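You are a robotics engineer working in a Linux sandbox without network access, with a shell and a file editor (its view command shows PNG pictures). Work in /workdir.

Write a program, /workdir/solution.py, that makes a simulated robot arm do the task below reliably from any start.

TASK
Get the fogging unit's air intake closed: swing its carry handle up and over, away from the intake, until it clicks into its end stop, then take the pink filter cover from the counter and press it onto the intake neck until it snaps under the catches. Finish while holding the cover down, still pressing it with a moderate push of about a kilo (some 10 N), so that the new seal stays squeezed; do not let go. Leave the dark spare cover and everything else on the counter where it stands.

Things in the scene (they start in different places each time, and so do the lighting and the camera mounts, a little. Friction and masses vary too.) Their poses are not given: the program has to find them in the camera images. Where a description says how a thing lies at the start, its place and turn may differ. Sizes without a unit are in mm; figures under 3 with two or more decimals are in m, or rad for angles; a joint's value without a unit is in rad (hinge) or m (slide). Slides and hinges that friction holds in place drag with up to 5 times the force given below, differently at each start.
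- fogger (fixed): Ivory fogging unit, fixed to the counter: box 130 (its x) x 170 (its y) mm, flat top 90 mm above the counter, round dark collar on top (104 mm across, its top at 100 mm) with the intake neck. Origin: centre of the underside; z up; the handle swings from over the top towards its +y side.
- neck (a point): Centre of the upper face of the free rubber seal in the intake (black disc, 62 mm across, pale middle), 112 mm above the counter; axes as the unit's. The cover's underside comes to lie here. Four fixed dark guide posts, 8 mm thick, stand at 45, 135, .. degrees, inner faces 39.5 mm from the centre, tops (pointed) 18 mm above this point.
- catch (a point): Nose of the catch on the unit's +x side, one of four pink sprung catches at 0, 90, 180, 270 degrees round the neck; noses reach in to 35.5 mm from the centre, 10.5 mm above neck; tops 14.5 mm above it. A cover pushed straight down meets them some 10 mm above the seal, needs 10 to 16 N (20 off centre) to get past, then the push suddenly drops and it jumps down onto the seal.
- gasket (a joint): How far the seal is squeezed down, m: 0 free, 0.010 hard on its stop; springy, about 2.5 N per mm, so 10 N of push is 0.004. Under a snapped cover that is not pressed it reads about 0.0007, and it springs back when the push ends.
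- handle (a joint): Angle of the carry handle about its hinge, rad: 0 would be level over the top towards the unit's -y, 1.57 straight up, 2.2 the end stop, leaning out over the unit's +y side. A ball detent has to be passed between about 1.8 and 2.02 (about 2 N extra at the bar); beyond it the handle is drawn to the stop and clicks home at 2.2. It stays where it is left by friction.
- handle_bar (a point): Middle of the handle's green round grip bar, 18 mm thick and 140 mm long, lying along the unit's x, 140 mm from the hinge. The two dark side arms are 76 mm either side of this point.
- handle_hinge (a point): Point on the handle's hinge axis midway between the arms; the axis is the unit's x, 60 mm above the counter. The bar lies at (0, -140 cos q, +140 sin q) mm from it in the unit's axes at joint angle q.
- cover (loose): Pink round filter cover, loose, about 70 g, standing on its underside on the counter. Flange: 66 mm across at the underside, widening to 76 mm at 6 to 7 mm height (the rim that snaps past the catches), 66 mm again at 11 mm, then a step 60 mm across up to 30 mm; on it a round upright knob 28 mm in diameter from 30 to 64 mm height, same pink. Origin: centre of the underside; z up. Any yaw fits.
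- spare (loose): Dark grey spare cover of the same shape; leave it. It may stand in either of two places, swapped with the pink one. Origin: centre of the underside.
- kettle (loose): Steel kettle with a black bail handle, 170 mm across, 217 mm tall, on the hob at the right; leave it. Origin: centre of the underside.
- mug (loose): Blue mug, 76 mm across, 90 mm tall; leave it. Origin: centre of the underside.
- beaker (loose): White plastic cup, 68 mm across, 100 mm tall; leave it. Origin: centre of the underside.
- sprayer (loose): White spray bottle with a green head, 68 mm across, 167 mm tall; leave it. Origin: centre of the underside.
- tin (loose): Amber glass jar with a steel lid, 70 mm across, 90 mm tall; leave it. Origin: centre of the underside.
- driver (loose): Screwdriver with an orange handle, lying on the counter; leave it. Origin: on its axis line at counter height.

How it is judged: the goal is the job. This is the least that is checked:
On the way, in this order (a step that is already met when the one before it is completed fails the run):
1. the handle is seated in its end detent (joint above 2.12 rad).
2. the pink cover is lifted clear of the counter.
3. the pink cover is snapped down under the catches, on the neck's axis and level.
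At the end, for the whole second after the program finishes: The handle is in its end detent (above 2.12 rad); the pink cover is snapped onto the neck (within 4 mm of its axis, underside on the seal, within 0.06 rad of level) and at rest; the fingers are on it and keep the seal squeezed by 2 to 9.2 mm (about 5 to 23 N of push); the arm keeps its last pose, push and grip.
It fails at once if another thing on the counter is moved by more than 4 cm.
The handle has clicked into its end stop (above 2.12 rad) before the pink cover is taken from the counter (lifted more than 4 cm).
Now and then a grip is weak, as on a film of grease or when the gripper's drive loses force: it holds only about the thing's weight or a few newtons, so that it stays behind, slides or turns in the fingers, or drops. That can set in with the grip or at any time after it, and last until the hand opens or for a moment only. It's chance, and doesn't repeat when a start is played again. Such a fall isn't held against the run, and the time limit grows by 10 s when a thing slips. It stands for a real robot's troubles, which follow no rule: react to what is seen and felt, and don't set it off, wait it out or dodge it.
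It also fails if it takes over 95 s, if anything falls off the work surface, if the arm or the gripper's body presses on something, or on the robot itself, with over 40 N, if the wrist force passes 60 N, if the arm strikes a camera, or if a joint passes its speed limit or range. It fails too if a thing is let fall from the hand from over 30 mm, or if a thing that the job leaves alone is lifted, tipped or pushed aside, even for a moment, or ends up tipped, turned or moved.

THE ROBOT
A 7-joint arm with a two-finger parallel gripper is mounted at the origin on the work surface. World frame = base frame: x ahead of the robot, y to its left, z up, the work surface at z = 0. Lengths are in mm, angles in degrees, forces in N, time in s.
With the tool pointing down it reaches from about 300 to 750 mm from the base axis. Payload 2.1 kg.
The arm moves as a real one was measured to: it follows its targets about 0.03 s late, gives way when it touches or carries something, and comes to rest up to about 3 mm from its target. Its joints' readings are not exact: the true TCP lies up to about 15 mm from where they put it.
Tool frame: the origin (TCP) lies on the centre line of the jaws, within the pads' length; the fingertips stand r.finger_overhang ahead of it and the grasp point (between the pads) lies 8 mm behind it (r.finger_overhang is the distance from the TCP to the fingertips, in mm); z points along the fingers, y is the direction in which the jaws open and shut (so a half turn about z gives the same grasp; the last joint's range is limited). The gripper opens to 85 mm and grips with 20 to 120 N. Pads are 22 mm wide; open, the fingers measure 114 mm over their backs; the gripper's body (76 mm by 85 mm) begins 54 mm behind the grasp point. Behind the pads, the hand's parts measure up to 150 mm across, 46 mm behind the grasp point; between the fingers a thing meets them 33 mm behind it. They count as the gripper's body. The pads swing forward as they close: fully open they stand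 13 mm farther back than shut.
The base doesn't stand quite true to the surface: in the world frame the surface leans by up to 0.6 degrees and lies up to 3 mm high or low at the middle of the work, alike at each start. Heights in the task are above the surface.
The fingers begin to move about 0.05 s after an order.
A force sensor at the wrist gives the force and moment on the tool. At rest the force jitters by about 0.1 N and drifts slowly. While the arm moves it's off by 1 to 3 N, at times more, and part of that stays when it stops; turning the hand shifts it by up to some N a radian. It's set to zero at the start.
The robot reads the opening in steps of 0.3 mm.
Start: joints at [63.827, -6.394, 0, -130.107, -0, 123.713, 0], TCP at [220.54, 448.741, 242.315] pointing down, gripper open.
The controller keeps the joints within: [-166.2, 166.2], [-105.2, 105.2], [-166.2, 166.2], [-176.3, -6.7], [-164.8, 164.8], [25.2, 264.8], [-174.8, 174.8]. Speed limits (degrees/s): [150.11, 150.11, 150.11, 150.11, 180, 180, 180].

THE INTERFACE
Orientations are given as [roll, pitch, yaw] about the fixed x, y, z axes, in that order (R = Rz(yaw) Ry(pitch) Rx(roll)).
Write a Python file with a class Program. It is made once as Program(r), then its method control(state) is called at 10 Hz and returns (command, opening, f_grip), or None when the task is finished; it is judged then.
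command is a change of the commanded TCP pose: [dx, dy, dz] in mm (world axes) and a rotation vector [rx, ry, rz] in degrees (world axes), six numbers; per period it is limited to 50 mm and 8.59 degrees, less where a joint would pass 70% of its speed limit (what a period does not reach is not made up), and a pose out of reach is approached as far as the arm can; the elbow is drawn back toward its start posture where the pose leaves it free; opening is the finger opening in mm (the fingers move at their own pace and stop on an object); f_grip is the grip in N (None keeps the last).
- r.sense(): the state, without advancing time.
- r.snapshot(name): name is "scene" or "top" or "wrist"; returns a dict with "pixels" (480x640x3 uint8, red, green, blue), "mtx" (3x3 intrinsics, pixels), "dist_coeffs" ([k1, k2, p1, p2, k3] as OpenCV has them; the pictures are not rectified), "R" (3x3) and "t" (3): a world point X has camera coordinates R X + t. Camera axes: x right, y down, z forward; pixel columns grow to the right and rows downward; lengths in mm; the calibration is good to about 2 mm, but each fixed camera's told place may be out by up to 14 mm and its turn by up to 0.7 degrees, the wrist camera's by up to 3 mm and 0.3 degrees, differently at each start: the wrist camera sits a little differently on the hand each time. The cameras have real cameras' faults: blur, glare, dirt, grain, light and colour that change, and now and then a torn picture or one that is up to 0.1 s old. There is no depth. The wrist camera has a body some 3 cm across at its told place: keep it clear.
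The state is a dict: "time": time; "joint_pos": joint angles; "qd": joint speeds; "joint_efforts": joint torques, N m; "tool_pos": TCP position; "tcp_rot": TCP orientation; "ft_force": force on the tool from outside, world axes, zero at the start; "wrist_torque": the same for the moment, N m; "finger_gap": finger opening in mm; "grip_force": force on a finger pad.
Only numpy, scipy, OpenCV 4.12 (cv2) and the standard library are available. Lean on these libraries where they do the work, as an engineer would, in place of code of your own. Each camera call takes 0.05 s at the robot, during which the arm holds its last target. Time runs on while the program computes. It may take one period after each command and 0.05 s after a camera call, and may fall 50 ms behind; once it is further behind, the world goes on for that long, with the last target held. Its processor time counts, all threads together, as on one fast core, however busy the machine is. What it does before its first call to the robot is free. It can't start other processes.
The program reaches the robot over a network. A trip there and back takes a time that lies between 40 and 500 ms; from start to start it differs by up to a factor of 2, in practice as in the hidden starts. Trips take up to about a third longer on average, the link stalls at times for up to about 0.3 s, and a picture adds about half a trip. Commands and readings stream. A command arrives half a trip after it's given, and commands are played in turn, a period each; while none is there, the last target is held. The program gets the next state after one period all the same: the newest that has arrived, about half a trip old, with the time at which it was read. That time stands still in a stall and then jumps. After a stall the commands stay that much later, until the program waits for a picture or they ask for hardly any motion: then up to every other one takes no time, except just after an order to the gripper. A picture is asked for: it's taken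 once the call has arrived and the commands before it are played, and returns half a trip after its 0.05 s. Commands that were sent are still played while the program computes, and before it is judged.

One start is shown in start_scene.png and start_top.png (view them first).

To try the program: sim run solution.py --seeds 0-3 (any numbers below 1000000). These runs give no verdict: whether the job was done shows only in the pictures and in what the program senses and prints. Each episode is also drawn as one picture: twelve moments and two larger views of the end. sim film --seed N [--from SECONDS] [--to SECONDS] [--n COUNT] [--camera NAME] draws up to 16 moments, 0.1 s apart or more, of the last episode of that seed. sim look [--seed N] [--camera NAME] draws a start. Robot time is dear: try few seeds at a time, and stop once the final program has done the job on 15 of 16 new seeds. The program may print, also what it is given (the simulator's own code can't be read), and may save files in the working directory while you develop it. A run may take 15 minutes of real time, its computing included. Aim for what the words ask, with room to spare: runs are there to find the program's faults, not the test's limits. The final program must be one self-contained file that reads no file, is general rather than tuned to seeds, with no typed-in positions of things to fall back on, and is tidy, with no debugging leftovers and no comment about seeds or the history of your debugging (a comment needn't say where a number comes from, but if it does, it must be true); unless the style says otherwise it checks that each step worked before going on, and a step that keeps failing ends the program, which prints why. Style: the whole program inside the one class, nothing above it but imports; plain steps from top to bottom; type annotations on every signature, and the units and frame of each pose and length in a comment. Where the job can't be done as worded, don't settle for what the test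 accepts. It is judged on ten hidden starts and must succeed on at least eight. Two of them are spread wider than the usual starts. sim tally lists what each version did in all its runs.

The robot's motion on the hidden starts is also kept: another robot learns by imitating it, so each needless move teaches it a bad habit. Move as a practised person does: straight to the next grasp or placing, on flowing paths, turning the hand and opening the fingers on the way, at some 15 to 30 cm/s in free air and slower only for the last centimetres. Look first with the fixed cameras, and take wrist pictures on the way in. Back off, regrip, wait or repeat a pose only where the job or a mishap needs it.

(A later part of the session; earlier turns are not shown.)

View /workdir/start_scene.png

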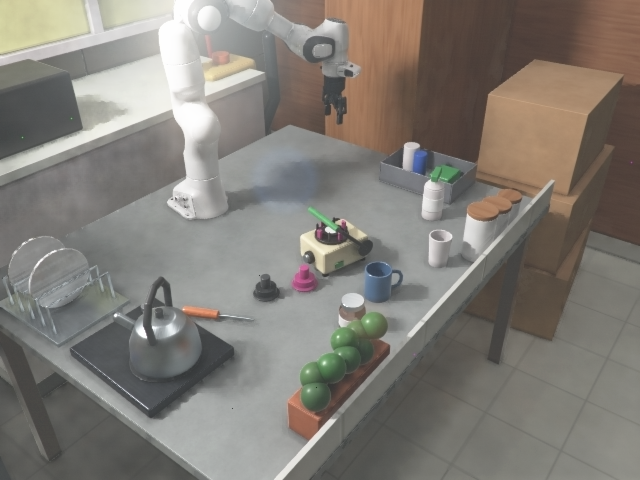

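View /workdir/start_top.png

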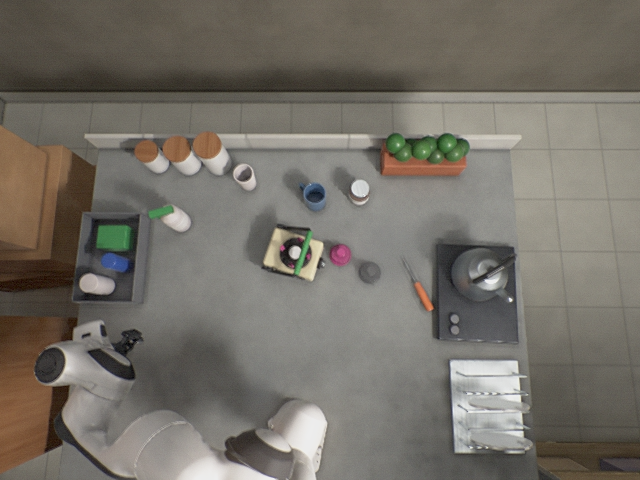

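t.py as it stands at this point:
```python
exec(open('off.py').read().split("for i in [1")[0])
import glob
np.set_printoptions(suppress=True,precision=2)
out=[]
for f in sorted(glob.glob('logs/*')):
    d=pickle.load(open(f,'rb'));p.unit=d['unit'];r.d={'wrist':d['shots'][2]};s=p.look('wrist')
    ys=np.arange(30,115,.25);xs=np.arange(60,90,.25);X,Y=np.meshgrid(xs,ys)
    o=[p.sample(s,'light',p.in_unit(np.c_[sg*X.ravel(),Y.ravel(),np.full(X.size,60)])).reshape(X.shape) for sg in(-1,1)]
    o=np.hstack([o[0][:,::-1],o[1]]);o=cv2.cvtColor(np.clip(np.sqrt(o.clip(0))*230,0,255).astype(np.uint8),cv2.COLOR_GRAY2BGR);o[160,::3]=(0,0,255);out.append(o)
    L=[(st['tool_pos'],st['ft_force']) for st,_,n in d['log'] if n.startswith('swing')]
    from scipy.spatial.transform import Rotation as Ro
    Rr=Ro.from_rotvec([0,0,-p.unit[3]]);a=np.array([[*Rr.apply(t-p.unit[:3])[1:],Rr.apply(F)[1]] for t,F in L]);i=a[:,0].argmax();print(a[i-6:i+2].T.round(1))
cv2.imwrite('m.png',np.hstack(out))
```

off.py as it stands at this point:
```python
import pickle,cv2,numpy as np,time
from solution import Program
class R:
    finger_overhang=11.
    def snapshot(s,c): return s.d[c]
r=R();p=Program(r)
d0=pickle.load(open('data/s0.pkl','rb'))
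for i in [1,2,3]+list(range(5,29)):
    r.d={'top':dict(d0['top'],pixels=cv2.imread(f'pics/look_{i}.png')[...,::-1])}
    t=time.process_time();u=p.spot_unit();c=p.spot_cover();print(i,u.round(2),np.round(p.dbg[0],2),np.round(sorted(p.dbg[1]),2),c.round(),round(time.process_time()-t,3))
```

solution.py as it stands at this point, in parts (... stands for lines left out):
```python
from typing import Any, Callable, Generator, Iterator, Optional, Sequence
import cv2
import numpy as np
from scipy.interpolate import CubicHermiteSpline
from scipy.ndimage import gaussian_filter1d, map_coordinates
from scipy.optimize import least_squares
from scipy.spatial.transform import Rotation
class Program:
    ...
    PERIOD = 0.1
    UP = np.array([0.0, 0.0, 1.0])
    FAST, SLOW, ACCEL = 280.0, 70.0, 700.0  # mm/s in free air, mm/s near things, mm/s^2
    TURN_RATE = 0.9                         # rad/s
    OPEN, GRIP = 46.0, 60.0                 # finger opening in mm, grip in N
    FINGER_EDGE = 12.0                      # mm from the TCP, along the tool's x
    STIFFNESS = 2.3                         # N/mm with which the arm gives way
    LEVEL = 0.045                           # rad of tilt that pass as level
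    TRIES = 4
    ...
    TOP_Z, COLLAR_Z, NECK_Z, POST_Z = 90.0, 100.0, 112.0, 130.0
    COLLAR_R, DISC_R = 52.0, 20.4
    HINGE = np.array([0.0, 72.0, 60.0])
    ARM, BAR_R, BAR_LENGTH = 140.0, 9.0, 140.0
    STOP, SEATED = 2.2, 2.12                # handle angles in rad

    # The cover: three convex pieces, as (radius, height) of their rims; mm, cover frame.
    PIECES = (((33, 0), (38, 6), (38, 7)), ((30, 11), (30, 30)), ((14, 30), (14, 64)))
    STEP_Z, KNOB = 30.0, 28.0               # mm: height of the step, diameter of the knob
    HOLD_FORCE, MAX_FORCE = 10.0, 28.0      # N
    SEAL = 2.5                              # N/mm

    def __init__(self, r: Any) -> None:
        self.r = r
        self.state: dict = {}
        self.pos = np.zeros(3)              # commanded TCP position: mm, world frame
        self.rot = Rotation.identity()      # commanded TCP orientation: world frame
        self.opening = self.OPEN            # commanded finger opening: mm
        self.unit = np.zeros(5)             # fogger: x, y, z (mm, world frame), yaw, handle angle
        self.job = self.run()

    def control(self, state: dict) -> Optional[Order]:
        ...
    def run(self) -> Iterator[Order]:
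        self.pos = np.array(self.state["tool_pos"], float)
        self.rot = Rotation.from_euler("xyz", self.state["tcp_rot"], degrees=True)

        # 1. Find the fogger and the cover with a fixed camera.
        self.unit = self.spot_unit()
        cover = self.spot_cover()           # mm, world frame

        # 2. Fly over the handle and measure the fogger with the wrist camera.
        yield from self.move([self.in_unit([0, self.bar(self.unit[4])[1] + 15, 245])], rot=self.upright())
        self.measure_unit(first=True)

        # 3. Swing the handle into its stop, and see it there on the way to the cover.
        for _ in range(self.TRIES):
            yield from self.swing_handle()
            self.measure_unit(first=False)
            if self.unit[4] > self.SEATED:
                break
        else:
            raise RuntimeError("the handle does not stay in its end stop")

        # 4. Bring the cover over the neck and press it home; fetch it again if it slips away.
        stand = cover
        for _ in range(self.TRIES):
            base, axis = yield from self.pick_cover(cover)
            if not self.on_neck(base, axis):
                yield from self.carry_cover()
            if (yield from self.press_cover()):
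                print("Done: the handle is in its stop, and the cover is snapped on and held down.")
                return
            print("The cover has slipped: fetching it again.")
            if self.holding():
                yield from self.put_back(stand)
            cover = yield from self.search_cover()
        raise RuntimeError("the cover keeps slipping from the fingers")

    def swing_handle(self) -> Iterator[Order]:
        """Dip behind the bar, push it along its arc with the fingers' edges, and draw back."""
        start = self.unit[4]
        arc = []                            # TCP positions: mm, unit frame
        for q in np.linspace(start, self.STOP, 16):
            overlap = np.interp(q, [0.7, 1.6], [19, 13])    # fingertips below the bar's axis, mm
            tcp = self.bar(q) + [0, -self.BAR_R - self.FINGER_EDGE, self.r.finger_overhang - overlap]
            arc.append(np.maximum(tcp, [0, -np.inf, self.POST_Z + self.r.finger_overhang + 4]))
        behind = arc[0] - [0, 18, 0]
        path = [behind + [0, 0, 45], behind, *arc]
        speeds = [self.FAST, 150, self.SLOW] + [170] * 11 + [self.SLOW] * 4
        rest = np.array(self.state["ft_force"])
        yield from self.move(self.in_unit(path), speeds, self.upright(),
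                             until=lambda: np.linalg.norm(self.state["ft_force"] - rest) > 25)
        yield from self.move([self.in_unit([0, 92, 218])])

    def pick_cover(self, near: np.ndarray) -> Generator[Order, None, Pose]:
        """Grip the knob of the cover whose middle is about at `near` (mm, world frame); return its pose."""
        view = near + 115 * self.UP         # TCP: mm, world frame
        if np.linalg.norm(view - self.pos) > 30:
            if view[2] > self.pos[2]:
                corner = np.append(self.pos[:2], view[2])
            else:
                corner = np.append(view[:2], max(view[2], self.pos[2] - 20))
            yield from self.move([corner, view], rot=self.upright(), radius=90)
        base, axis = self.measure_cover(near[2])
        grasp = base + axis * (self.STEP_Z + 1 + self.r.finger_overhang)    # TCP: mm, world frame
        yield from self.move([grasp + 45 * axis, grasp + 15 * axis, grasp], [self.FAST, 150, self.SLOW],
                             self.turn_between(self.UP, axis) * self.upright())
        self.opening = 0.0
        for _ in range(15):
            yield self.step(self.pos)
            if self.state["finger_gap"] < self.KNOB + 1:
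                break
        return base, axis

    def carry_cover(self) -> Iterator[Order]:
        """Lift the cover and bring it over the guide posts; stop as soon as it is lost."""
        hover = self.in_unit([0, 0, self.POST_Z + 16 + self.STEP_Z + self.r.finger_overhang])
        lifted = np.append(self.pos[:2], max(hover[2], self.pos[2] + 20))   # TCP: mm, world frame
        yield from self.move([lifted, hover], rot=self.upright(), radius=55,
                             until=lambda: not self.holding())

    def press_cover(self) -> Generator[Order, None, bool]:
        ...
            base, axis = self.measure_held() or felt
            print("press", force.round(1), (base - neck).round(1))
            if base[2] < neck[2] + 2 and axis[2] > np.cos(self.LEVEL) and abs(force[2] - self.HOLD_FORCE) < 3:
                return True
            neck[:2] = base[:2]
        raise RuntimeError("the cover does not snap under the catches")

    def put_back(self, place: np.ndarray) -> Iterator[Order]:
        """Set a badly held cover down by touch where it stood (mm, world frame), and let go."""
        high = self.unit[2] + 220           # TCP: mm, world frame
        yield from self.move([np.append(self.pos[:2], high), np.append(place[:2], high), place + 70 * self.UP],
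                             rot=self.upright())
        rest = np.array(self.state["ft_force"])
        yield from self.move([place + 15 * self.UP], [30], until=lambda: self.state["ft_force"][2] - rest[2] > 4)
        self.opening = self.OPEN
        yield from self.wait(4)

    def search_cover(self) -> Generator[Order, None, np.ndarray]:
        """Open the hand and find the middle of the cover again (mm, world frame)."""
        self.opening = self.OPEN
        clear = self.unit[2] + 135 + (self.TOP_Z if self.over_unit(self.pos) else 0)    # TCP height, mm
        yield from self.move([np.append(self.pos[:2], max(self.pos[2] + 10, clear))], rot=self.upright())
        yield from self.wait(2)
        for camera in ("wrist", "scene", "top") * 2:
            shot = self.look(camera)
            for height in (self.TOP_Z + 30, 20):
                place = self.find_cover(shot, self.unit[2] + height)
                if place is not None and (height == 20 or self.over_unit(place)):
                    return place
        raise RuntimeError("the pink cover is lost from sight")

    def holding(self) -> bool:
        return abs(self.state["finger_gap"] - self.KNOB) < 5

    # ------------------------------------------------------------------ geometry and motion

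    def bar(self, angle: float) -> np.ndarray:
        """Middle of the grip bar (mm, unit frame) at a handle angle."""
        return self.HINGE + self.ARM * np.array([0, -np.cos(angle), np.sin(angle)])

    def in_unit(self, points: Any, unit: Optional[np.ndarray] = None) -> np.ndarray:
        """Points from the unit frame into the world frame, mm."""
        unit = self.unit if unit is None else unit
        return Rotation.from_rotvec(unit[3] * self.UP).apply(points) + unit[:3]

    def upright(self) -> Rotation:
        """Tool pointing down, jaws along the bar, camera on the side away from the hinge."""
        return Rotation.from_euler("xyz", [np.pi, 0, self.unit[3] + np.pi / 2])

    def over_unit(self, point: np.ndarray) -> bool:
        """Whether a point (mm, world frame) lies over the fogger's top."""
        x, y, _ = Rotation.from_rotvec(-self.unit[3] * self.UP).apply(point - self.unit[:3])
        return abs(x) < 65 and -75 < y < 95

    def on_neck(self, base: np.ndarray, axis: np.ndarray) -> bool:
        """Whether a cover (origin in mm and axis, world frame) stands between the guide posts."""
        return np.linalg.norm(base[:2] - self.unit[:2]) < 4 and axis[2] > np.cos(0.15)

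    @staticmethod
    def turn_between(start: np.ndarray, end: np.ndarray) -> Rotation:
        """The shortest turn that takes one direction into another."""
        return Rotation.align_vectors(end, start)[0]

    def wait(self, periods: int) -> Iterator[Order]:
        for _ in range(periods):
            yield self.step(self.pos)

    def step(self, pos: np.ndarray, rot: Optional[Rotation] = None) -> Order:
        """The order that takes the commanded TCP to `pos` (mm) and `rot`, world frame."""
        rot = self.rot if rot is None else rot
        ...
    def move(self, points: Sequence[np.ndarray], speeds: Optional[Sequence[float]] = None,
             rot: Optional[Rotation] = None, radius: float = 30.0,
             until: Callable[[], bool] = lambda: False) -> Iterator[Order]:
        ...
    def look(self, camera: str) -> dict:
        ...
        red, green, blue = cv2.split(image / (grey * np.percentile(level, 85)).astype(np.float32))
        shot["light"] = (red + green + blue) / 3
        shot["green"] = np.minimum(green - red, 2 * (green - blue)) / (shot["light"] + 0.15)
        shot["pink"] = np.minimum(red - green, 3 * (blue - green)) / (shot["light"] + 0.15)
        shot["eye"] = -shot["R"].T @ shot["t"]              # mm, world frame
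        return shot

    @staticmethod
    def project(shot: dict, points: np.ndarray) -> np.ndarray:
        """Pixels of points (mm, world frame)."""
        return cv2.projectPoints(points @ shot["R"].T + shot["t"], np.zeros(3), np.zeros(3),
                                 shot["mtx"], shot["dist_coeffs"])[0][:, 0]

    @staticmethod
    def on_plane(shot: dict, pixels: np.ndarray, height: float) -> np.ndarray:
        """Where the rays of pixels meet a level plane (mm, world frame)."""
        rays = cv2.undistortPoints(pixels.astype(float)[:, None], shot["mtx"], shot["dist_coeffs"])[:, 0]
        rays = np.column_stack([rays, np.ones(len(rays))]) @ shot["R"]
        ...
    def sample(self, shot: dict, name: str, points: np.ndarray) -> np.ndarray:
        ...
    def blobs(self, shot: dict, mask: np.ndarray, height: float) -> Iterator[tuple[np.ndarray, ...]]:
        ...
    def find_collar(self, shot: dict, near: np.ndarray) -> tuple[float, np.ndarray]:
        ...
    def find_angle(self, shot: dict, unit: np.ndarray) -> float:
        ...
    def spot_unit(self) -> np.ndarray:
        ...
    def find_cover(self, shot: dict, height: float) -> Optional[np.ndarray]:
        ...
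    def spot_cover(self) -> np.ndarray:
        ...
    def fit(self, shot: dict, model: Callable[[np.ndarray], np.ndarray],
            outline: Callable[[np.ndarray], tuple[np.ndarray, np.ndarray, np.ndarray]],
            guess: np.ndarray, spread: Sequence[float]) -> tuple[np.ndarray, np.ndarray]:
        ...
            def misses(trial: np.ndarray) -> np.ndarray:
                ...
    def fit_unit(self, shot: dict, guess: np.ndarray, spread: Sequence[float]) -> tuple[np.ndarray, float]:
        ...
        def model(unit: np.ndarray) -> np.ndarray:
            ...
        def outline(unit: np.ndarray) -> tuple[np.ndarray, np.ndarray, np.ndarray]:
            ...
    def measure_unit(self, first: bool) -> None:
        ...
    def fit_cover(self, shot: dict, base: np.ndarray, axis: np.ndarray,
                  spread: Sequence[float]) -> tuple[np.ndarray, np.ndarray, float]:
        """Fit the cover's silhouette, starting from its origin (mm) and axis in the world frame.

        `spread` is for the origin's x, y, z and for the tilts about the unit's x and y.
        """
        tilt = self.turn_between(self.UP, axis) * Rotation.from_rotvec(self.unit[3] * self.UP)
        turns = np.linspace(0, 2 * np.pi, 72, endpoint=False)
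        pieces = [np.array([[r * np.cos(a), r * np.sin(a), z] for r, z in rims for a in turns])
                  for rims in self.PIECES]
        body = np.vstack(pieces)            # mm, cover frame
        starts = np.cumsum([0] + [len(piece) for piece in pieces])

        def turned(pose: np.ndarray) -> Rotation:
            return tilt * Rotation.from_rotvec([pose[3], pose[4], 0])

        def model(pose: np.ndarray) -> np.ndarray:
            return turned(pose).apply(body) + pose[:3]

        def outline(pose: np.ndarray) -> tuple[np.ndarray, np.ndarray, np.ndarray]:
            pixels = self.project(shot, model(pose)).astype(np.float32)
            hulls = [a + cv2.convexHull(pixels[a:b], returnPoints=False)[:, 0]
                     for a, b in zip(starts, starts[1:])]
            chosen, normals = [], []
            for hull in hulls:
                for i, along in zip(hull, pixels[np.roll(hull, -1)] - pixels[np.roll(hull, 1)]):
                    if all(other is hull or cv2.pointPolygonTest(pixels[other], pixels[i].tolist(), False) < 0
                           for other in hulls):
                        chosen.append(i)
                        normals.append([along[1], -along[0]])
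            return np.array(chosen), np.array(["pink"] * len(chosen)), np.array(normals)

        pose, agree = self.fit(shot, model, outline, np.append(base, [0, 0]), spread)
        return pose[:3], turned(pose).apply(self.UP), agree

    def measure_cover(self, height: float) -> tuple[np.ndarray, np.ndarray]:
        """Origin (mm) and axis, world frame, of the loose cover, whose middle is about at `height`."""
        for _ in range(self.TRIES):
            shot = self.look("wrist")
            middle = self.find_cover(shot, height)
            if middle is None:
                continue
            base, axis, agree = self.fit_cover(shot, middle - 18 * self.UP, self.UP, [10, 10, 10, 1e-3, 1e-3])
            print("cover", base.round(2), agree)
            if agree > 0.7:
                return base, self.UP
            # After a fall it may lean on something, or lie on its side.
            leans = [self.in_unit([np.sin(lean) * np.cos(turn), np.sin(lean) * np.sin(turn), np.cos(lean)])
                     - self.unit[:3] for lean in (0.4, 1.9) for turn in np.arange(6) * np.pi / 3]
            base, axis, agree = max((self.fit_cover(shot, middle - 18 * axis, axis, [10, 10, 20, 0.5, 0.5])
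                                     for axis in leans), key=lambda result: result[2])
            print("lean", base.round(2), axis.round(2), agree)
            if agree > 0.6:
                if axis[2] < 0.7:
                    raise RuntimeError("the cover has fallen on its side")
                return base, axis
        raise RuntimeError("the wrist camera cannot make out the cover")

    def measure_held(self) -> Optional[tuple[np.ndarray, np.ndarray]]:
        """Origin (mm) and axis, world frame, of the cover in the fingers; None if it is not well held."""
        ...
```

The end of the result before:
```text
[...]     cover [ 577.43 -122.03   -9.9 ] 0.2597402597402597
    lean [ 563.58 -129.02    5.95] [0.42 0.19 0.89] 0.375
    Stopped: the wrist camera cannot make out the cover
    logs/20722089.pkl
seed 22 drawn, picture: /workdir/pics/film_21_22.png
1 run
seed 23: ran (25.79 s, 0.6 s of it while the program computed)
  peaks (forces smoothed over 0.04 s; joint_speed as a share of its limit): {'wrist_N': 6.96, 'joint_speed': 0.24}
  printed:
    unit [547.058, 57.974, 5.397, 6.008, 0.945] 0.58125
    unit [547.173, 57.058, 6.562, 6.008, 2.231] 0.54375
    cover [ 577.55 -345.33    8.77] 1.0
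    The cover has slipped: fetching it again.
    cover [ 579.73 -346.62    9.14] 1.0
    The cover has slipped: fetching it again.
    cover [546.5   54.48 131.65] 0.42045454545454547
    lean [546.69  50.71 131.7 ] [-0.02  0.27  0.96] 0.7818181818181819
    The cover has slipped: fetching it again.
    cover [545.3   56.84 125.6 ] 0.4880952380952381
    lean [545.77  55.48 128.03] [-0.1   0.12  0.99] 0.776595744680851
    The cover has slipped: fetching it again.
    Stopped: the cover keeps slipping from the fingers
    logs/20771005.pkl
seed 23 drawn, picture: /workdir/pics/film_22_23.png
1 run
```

```bash
cd /workdir; python3 -c "
import pickle,numpy as np,cv2
im=[]
for f,ix in (('20692587',[4,5,-2]),('20722089',[4,5,-2]),('20771005',[-6,-4,-2])):
    d=pickle.load(open(f'logs/{f}.pkl','rb'));print([(s['cam'],round(s['st']['time'],1)) for s in d['shots']])
    im.append(np.hstack([d['shots'][i]['pixels'] for i in ix]))
cv2.imwrite('m.png',np.vstack(im)[...,::-1])"
```

View /workdir/m.png

```text
[('top', 0.1), ('wrist', 2.9), ('wrist', 6.7), ('wrist', 9.0), ('wrist', 12.4), ('wrist', 14.1), ('wrist', 14.6), ('wrist', 15.1), ('wrist', 15.6), ('wrist', 16.0)]
[('top', 0.1), ('wrist', 3.0), ('wrist', 7.1), ('wrist', 9.8), ('wrist', 14.0), ('wrist', 15.5), ('wrist', 16.0), ('wrist', 16.4), ('wrist', 16.9), ('wrist', 17.4)]
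[('top', 0.1), ('wrist', 2.9), ('wrist', 6.6), ('wrist', 9.7), ('wrist', 12.4), ('wrist', 12.6), ('wrist', 18.2), ('wrist', 18.4), ('wrist', 21.2), ('wrist', 21.4), ('wrist', 24.3), ('wrist', 24.4)]
```

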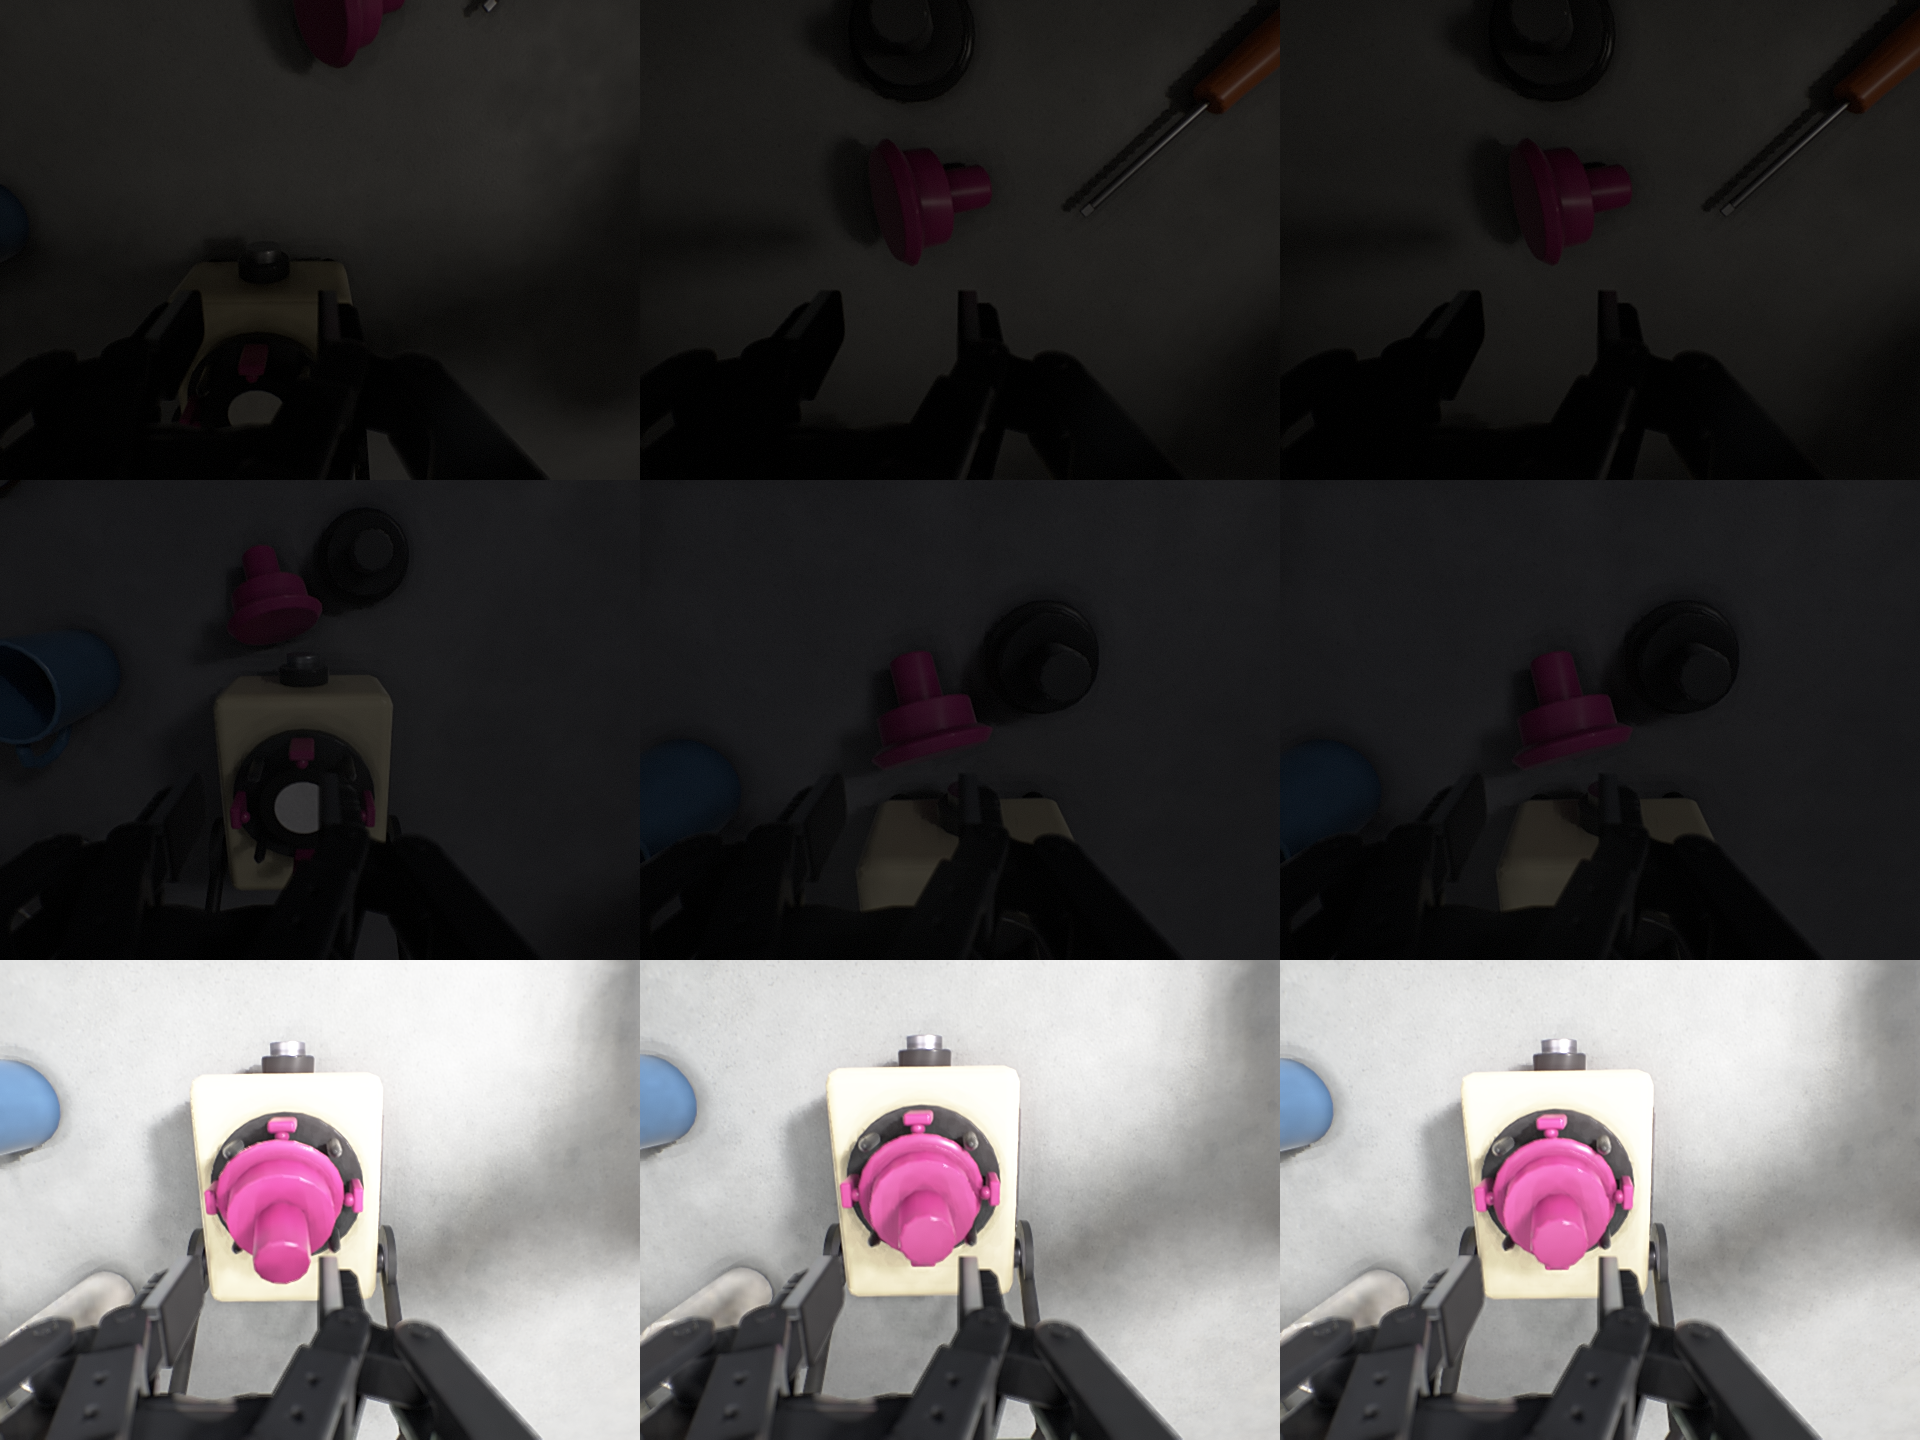

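```bash
cd /workdir; python3 - <<'E'
s=open('solution.py').read()
def between(a,b,new):
    global s
    i=s.index(a);j=s.index(b,i) if b else len(s)
    s=s[:i]+new+s[j:]
def rep(a,b):
    global s
    assert a in s,a
    s=s.replace(a,b)
rep("(38, 6), (38, 7))","(38, 6.5), (33, 11))")
between("        stand = cover\n","    def swing_handle",'''        stand = cover
        for _ in range(self.TRIES + 1):
            base, axis = yield from self.approach_cover(cover)
            if axis[2] < 0.7:
                yield from self.stand_cover_up(base, axis, stand)
            else:
                grasp = base + axis * (self.STEP_Z + 1 + self.r.finger_overhang)    # TCP: mm, world frame
                yield from self.grip(grasp, self.turn_between(self.UP, axis) * self.upright())
                if not self.on_neck(base, axis):
                    yield from self.carry_cover()
                if (yield from self.press_cover()):
                    print("Done: the handle is in its stop, and the cover is snapped on and held down.")
                    return
                print("The cover has slipped: fetching it again.")
                if self.holding():
                    yield from self.set_down(stand, self.upright())
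            cover = yield from self.search_cover()
        raise RuntimeError("the cover keeps slipping from the fingers")

''')
between("    def pick_cover","    def carry_cover",'''    def approach_cover(self, near: np.ndarray) -> Generator[Order, None, Pose]:
        """Come over the cover, whose middle is about at `near` (mm, world frame), and measure its pose."""
        view = near + 115 * self.UP         # TCP: mm, world frame
        if np.linalg.norm(view - self.pos) > 30:
            if view[2] > self.pos[2]:
                corner = np.append(self.pos[:2], view[2])
            else:
                corner = np.append(view[:2], max(view[2], self.pos[2] - 20))
            yield from self.move([corner, view], rot=self.upright(), radius=90)
        return self.measure_cover(near[2])

    def grip(self, grasp: np.ndarray, rot: Rotation) -> Iterator[Order]:
        """Move in along the fingers to a TCP pose (mm, world frame) and close them."""
        back = rot.apply(-self.UP)
        yield from self.move([grasp + 45 * back, grasp + 15 * back, grasp], [self.FAST, 150, self.SLOW], rot,
                             until=self.touch(12))
        self.opening = 0.0
        for _ in range(15):
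            yield self.step(self.pos)
            if self.state["finger_gap"] < self.KNOB + 1:
                break

''')
between("    def put_back","    def search_cover",'''    def stand_cover_up(self, base: np.ndarray, axis: np.ndarray, place: np.ndarray) -> Iterator[Order]:
        """Take a cover that lies on its side by the knob and tip it upright at `place` (mm, world frame)."""
        print("The cover lies on its side: standing it up.")
        bearing = np.arctan2(base[1], base[0])
        heading = np.angle((axis[0] + 1j * axis[1]) * np.exp(-1j * bearing))
        yaw = bearing + np.clip(heading, -2.85, 2.85)       # within the last joint's range
        lean = 0.42                         # of the hand over the knob's end, rad
        rot = self.hand(yaw, lean)
        grasp = base + 50 * axis - 3 * rot.apply(-self.UP)  # TCP: mm, world frame
        yield from self.move([self.pos + 40 * self.UP], rot=self.hand((self.rot.as_euler("xyz")[2] + yaw) / 2))
        yield from self.move([grasp + 130 * rot.apply(-self.UP)], rot=rot)
        yield from self.grip(grasp, rot)
        if self.holding():
            # Let go at 0.6 rad from upright, it settles on its underside; the hand leans towards the robot.
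            rot = self.hand(np.arctan2(place[1], place[0]), lean + 0.6 - np.arccos(axis[2]))
            yield from self.set_down(place + rot.apply([25, 0, 0]) * [1, 1, 0], rot)

    def set_down(self, place: np.ndarray, rot: Rotation) -> Iterator[Order]:
        """Lower the held cover by touch at `place` (mm, world frame), with the hand at `rot`, and let go."""
        high = self.unit[2] + 220           # TCP height: mm, world frame
        yield from self.move([np.append(self.pos[:2], high)])
        yield from self.move([np.append(place[:2], high)], rot=rot)
        yield from self.move([place + 75 * self.UP])
        yield from self.move([place + 20 * self.UP], [25], until=self.touch(4))
        self.opening = self.OPEN
        yield from self.wait(5)
        yield from self.move([self.pos + 70 * self.UP])

''')
rep('''    # ------------------------------------------------------------------ geometry''','''    def touch(self, limit: float) -> Callable[[], bool]:
        """A test for whether the wrist force has changed by more than `limit` (N) from now on."""
        rest = np.array(self.state["ft_force"])
        return lambda: np.linalg.norm(self.state["ft_force"] - rest) > limit

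    # ------------------------------------------------------------------ geometry''')
between('''        rest = np.array(self.state["ft_force"])
        yield from self.move(self.in_unit(path)''',"        yield from self.move([self.in_unit([0, 92",'''        yield from self.move(self.in_unit(path), speeds, self.upright(), until=self.touch(self.MAX_FORCE))
''')
rep('''        yield from self.move([lifted, hover], rot=self.upright(), radius=55,
                             until=lambda: not self.holding())''','''        snagged = self.touch(self.MAX_FORCE)
        yield from self.move([lifted, hover], rot=self.upright(), radius=55,
                             until=lambda: not self.holding() or snagged())
        if snagged():
            raise RuntimeError("the cover is caught on something")''')
rep('''    def upright(self)''','''    @staticmethod
    def hand(yaw: float, lean: float = 0.0) -> Rotation:
        """Tool pointing down with its x at `yaw`, the wrist leaning that way by `lean` (world frame)."""
        return Rotation.from_euler("xyz", [np.pi, lean, yaw])

    def upright(self)''')
rep('Rotation.from_euler("xyz", [np.pi, 0, self.unit[3] + np.pi / 2])','self.hand(self.unit[3] + np.pi / 2)')
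between("            # After a fall it may lean",'        raise RuntimeError("the wrist camera cannot make out the cover")','''            # After a fall it may lean on something, or lie on its side.
            fits = []
            for lean, count, lift in ((0.3, 4, 0), (1.9, 12, 10)):      # rad, headings tried, mm
                middle = self.find_cover(shot, height + lift)
                for turn in np.linspace(0, 2 * np.pi, count, endpoint=False):
                    axis = Rotation.from_euler("yz", [lean, turn]).apply(self.UP)
                    fits.append(self.fit_cover(shot, middle - 24 * axis, axis, [10, 10, 10, 0.5, 0.5]))
            base, axis, agree = max((self.fit_cover(shot, base, axis, [10, 10, 10, 0.3, 0.3])
                                     for base, axis, _ in sorted(fits, key=lambda fit: fit[2])[-4:]),
                                    key=lambda fit: fit[2])
            print("lean", base.round(2), axis.round(2), agree)
            if agree > 0.6:
                return base, axis
''')
open('solution.py','w').write(s)
E
cat > t.py <<'E'
exec(open('off.py').read().split("for i in [1")[0])
p.TRIES=1
for f,ix,h in (('20692587',[3,5,6,7,8],25),('20722089',[3,5,6,7,8],24),('20771005',[7,9],126)):
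    d=pickle.load(open(f'logs/{f}.pkl','rb'));p.unit=d['unit']
    for i in ix:
        r.d={'wrist':d['shots'][i]};t=time.process_time()
        try:p.measure_cover(h)
        except RuntimeError as e:print(e)
        print('  t',round(time.process_time()-t,2))
E
python3 t.py
```

```text
cover [ 492.77 -188.56    6.59] 0.9866666666666667
  t 0.05
cover [ 465.77 -236.2    27.8 ] 0.2361111111111111
lean [ 492.56 -226.99   44.14] [-0.9  -0.04 -0.44] 0.8407079646017699
  t 0.64
cover [ 466.13 -234.72   25.65] 0.20270270270270271
lean [ 492.56 -227.02   44.1 ] [-0.9  -0.04 -0.44] 0.8407079646017699
  t 0.63
cover [ 468.41 -231.5    15.55] 0.20270270270270271
lean [ 492.56 -226.91   43.72] [-0.9  -0.04 -0.44] 0.8761061946902655
  t 0.7
cover [ 468.44 -228.97   12.38] 0.2702702702702703
lean [ 492.51 -226.94   43.74] [-0.9  -0.04 -0.44] 0.8407079646017699
  t 0.66
cover [ 606.82 -294.76    6.8 ] 1.0
  t 0.04
cover [ 574.89 -123.35   -7.95] 0.3157894736842105
lean [ 562.47 -102.02   33.44] [ 0.35 -0.86 -0.38] 0.7433628318584071
  t 0.65
cover [ 576.66 -122.76   -7.18] 0.27631578947368424
lean [ 558.09 -142.54   26.49] [ 0.51  0.78 -0.35] 0.46956521739130436
the wrist camera cannot make out the cover
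  t 0.68
cover [ 577.14 -122.64   -7.11] 0.27631578947368424
lean [ 561.85 -103.55   42.06] [ 0.36 -0.83 -0.43] 0.7964601769911505
  t 0.67
cover [ 576.4  -122.78   -8.07] 0.25
lean [ 562.31 -102.18   33.83] [ 0.34 -0.86 -0.38] 0.6991150442477876
  t 0.66
cover [546.42  54.48 131.72] 0.44047619047619047
lean [546.57  50.61 131.73] [-0.01  0.27  0.96] 0.8425925925925926
  t 0.7
cover [545.44  56.8  125.37] 0.46987951807228917
lean [545.61  55.24 128.49] [-0.08  0.13  0.99] 0.7659574468085106
  t 0.63
```

```bash
cd /workdir; python3 - <<'E'
s=open('solution.py').read()
def between(a,b,new):
    global s
    i=s.index(a);j=s.index(b,i) if b else len(s)
    s=s[:i]+new+s[j:]
def rep(a,b):
    global s
    assert a in s,a
    s=s.replace(a,b)
between("        # 4. Bring","            if axis[2] < 0.7:",'''        # 4. Come over the cover and measure it.
        base, axis = yield from self.approach_cover(cover)
        stand = base                        # a free place on the counter: mm, world frame

        # 5. Grip it, bring it over the neck and press it home; fetch it again if it slips away.
        for _ in range(self.TRIES + 1):
''')
rep("            cover = yield from self.search_cover()\n","            cover = yield from self.search_cover()\n            base, axis = yield from self.approach_cover(cover)\n")
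between("            # Let go at 0.6","    def set_down",'''            # With the hand leaning towards the robot, let go 0.65 rad short of upright: it settles flat.
            yaw = np.arctan2(place[1], place[0])
            yield from self.set_down(place + self.hand(yaw).apply([30, 0, 0]),
                                     self.hand(yaw, lean + 0.65 - np.arccos(axis[2])))

''')
rep('''        yield from self.move([place + 75 * self.UP])
        yield from self.move([place + 20 * self.UP], [25], until=self.touch(4))''','''        yield from self.move([place + 80 * self.UP])
        yield from self.wait(3)
        yield from self.move([place + 35 * self.UP], [25], until=self.touch(4))''')
between("            # After a fall it may lean",'            print("lean"','''            base, axis, agree = max(self.fit_fallen(shot, height), key=lambda fit: fit[2])
''')
rep('''    def measure_cover''','''    def fit_fallen(self, shot: dict, height: float) -> Iterator[tuple[np.ndarray, np.ndarray, float]]:
        """Fits for a cover that leans on something or lies on its side, about at `height` (mm)."""
        for lean, lift in ((0.3, 0), (2.0, 10)):            # rad from upright; mm that its middle rises
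            middle = self.find_cover(shot, height + lift)
            if middle is None:
                continue
            tilts = [Rotation.from_euler("yz", [lean, turn]) for turn in np.arange(36) * np.pi / 18]
            inside = 0.9 * (np.vstack(self.pieces) - 23 * self.UP)
            tilts.sort(key=lambda tilt: -np.mean(self.sample(shot, "pink", middle + tilt.apply(inside)) > 0.12))
            for tilt in tilts[:3]:
                axis = tilt.apply(self.UP)
                base, axis, _ = self.fit_cover(shot, middle - 23 * axis, axis, [10, 10, 2, 0.2, 0.2])
                yield self.fit_cover(shot, base, axis, [10, 10, 5, 0.2, 0.2])

    def measure_cover''')
between("        turns = np.linspace(0, 2 * np.pi, 72","\n        def turned",'''        body = np.vstack(self.pieces)
        starts = np.cumsum([0] + [len(piece) for piece in self.pieces])
''')
rep("        self.job = self.run()","""        turns = np.linspace(0, 2 * np.pi, 72, endpoint=False)
        self.pieces = [np.array([[r * np.cos(a), r * np.sin(a), z] for r, z in rims for a in turns])
                       for rims in self.PIECES]                 # rim points: mm, cover frame
        self.job = self.run()""")
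open('solution.py','w').write(s)
E
python3 t.py
cat > inj.txt <<'E'
_Q=Program
class Program(_Q):
    k=0
    def control(s,st):
        o=super().control(st)
        if o is None or s.k>=3: return o
        n=s.log[-1][2]; d=np.linalg.norm(s.pos[:2]-s.unit[:2])
        if s.k or n=='carry_cover' and s.pos[2]>130 and d<DIST:
            s.k+=1
            return o[0],40.,o[2]
        return o
E
for p in "170 21" "95 22" "12 23"; do set -- $p; (cat solution.py wrap.txt; echo "DIST=$1"; cat inj.txt) > dev.py; sim run dev.py --seeds $2-$2; done
```

```text
cover [ 492.77 -188.56    6.59] 0.9866666666666667
  t 0.04
cover [ 465.77 -236.2    27.8 ] 0.2361111111111111
lean [ 492.57 -227.     44.11] [-0.9  -0.04 -0.44] 0.8584070796460177
  t 0.36
cover [ 466.13 -234.72   25.65] 0.20270270270270271
lean [ 492.56 -227.     44.11] [-0.9  -0.04 -0.44] 0.8407079646017699
  t 0.39
cover [ 468.41 -231.5    15.55] 0.20270270270270271
lean [ 492.57 -226.98   43.95] [-0.9  -0.04 -0.44] 0.8584070796460177
  t 0.42
cover [ 468.44 -228.97   12.38] 0.2702702702702703
lean [ 492.52 -226.95   43.76] [-0.9  -0.04 -0.44] 0.8584070796460177
  t 0.41
cover [ 606.82 -294.76    6.8 ] 1.0
  t 0.04
cover [ 574.89 -123.35   -7.95] 0.3157894736842105
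lean [ 562.47 -102.02   33.38] [ 0.35 -0.86 -0.38] 0.7543859649122807
  t 0.43
cover [ 576.66 -122.76   -7.18] 0.27631578947368424
lean [ 562.48 -102.05   33.65] [ 0.35 -0.86 -0.38] 0.7456140350877193
  t 0.41
cover [ 577.14 -122.64   -7.11] 0.27631578947368424
lean [ 562.36 -102.11   33.68] [ 0.35 -0.86 -0.37] 0.7345132743362832
  t 0.41
cover [ 576.4  -122.78   -8.07] 0.25
lean [ 562.31 -102.19   33.85] [ 0.35 -0.86 -0.38] 0.6991150442477876
  t 0.42
cover [546.42  54.48 131.72] 0.44047619047619047
lean [539.53  33.53 165.08] [ 0.27  0.92 -0.29] 0.5478260869565217
the wrist camera cannot make out the cover
  t 0.41
cover [545.44  56.8  125.37] 0.46987951807228917
lean [545.88  56.1  127.75] [-0.11  0.07  0.99] 0.68
  t 0.38
seed 21: ran (57.67 s, 0.54 s of it while the program computed)
  peaks (forces smoothed over 0.04 s; joint_speed as a share of its limit): {'wrist_N': 18.33, 'joint_speed': 0.81}
  printed:
    unit [555.631, 47.592, 3.779, 6.193, 0.985] 0.61875
    unit [556.062, 47.04, 5.266, 6.193, 2.245] 0.71875
    cover [ 492.77 -188.54    6.51] 0.9866666666666667
    The cover has slipped: fetching it again.
    cover [ 466.9  -224.99   21.38] 0.24324324324324326
    lean [ 492.77 -218.98   44.14] [-0.9  -0.05 -0.44] 0.8495575221238938
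    The cover lies on its side: standing it up.
    cover [ 4.9749e+02 -1.7730e+02  2.9000e-01] 1.0
    held [ -2.09  -7.46 -45.22] [0.015 0.167 0.986] 0.39090909090909093
    held [ -0.79  -2.37 -56.12] [-0.001 -0.008  1.   ] 0.7
    held [  1.16  -1.35 -51.44] [0.013 0.14  0.99 ] 0.3211009174311927
    held [ -0.58  -2.99 -55.25] [-0.002 -0.019  1.   ] 0.7040816326530612
    press [-2.1  0.4 10.4] [1.5 1.9 9. ]
    held [  0.37  -0.84 -46.95] [0.005 0.052 0.999] 0.24074074074074073
    held [ -0.68  -3.37 -55.57] [-0.001 -0.008  1.   ] 0.6767676767676768
    press [-3.  -0.9 11.4] [-0.1  1.1  9. ]
    held [ -0.82  -2.97 -43.94] [0.013 0.14  0.99 ] 0.34545454545454546
    held [ -0.84  -3.43 -54.96] [-0.001 -0.015  1.   ] 0.6666666666666666
    press [-3.3 -1.9 11.7] [-0.2  0.4  9.8]
    held [ -0.86  -1.62 -42.02] [0.002 0.018 1.   ] 0.2897196261682243
    held [ -1.08  -3.83 -54.48] [-0.001 -0.013  1.   ] 0.6565656565656566
    press [-4.6 -2.4 11.8] [ 0.4 -0.4 10.3]
    Stopped: the cover does not snap under the catches
    logs/20964415.pkl
seed 21 drawn, picture: /workdir/pics/film_23_21.png
1 run
seed 22: ran (42.73 s, 0.28 s of it while the program computed)
  peaks (forces smoothed over 0.04 s; joint_speed as a share of its limit): {'wrist_N': 11.75, 'joint_speed': 0.6}
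  printed:
    unit [530.204, 13.254, 1.94, 0.11, 0.871] 0.68125
    unit [531.102, 12.376, 3.761, 0.11, 2.213] 0.70625
    cover [ 606.81 -294.71    6.71] 1.0
    The cover has slipped: fetching it again.
    cover [ 558.6  -157.04   18.62] 0.17105263157894737
    lean [ 540.17 -142.69   44.32] [ 0.8  -0.42 -0.42] 0.8125
    The cover lies on its side: standing it up.
    cover [ 605.55 -286.23    5.92] 0.9875
    held [ -0.62   0.91 -42.17] [-0.     0.002  1.   ] 0.6078431372549019
    held [ -0.68   0.29 -41.41] [ 0.002 -0.022  1.   ] 0.6161616161616161
    press [-3.6  0.8 10.9] [-0.   0.2 -1.7]
    Done: the handle is in its stop, and the cover is snapped on and held down.
    logs/21017889.pkl
seed 22 drawn, picture: /workdir/pics/film_24_22.png
1 run
seed 23: ran (21.16 s, 0.33 s of it while the program computed)
  peaks (forces smoothed over 0.04 s; joint_speed as a share of its limit): {'wrist_N': 13.77, 'joint_speed': 0.24}
  printed:
    unit [547.058, 57.974, 5.397, 6.008, 0.945] 0.58125
    unit [547.173, 57.058, 6.562, 6.008, 2.231] 0.54375
    cover [ 577.45 -345.43    9.06] 1.0
    The cover has slipped: fetching it again.
    cover [544.84  53.31 133.33] 0.6470588235294118
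    lean [544.59  52.63 133.56] [0.01 0.07 1.  ] 0.7956989247311828
    held [ -1.21   0.56 -44.65] [0.001 0.004 1.   ] 0.6633663366336634
    held [ -0.52   0.95 -45.68] [0.004 0.014 1.   ] 0.6039603960396039
    press [-4.3 -0.8 11.6] [-0.2 -0.2 -1.3]
    Done: the handle is in its stop, and the cover is snapped on and held down.
    logs/21047590.pkl
seed 23 drawn, picture: /workdir/pics/film_25_23.png
1 run
```

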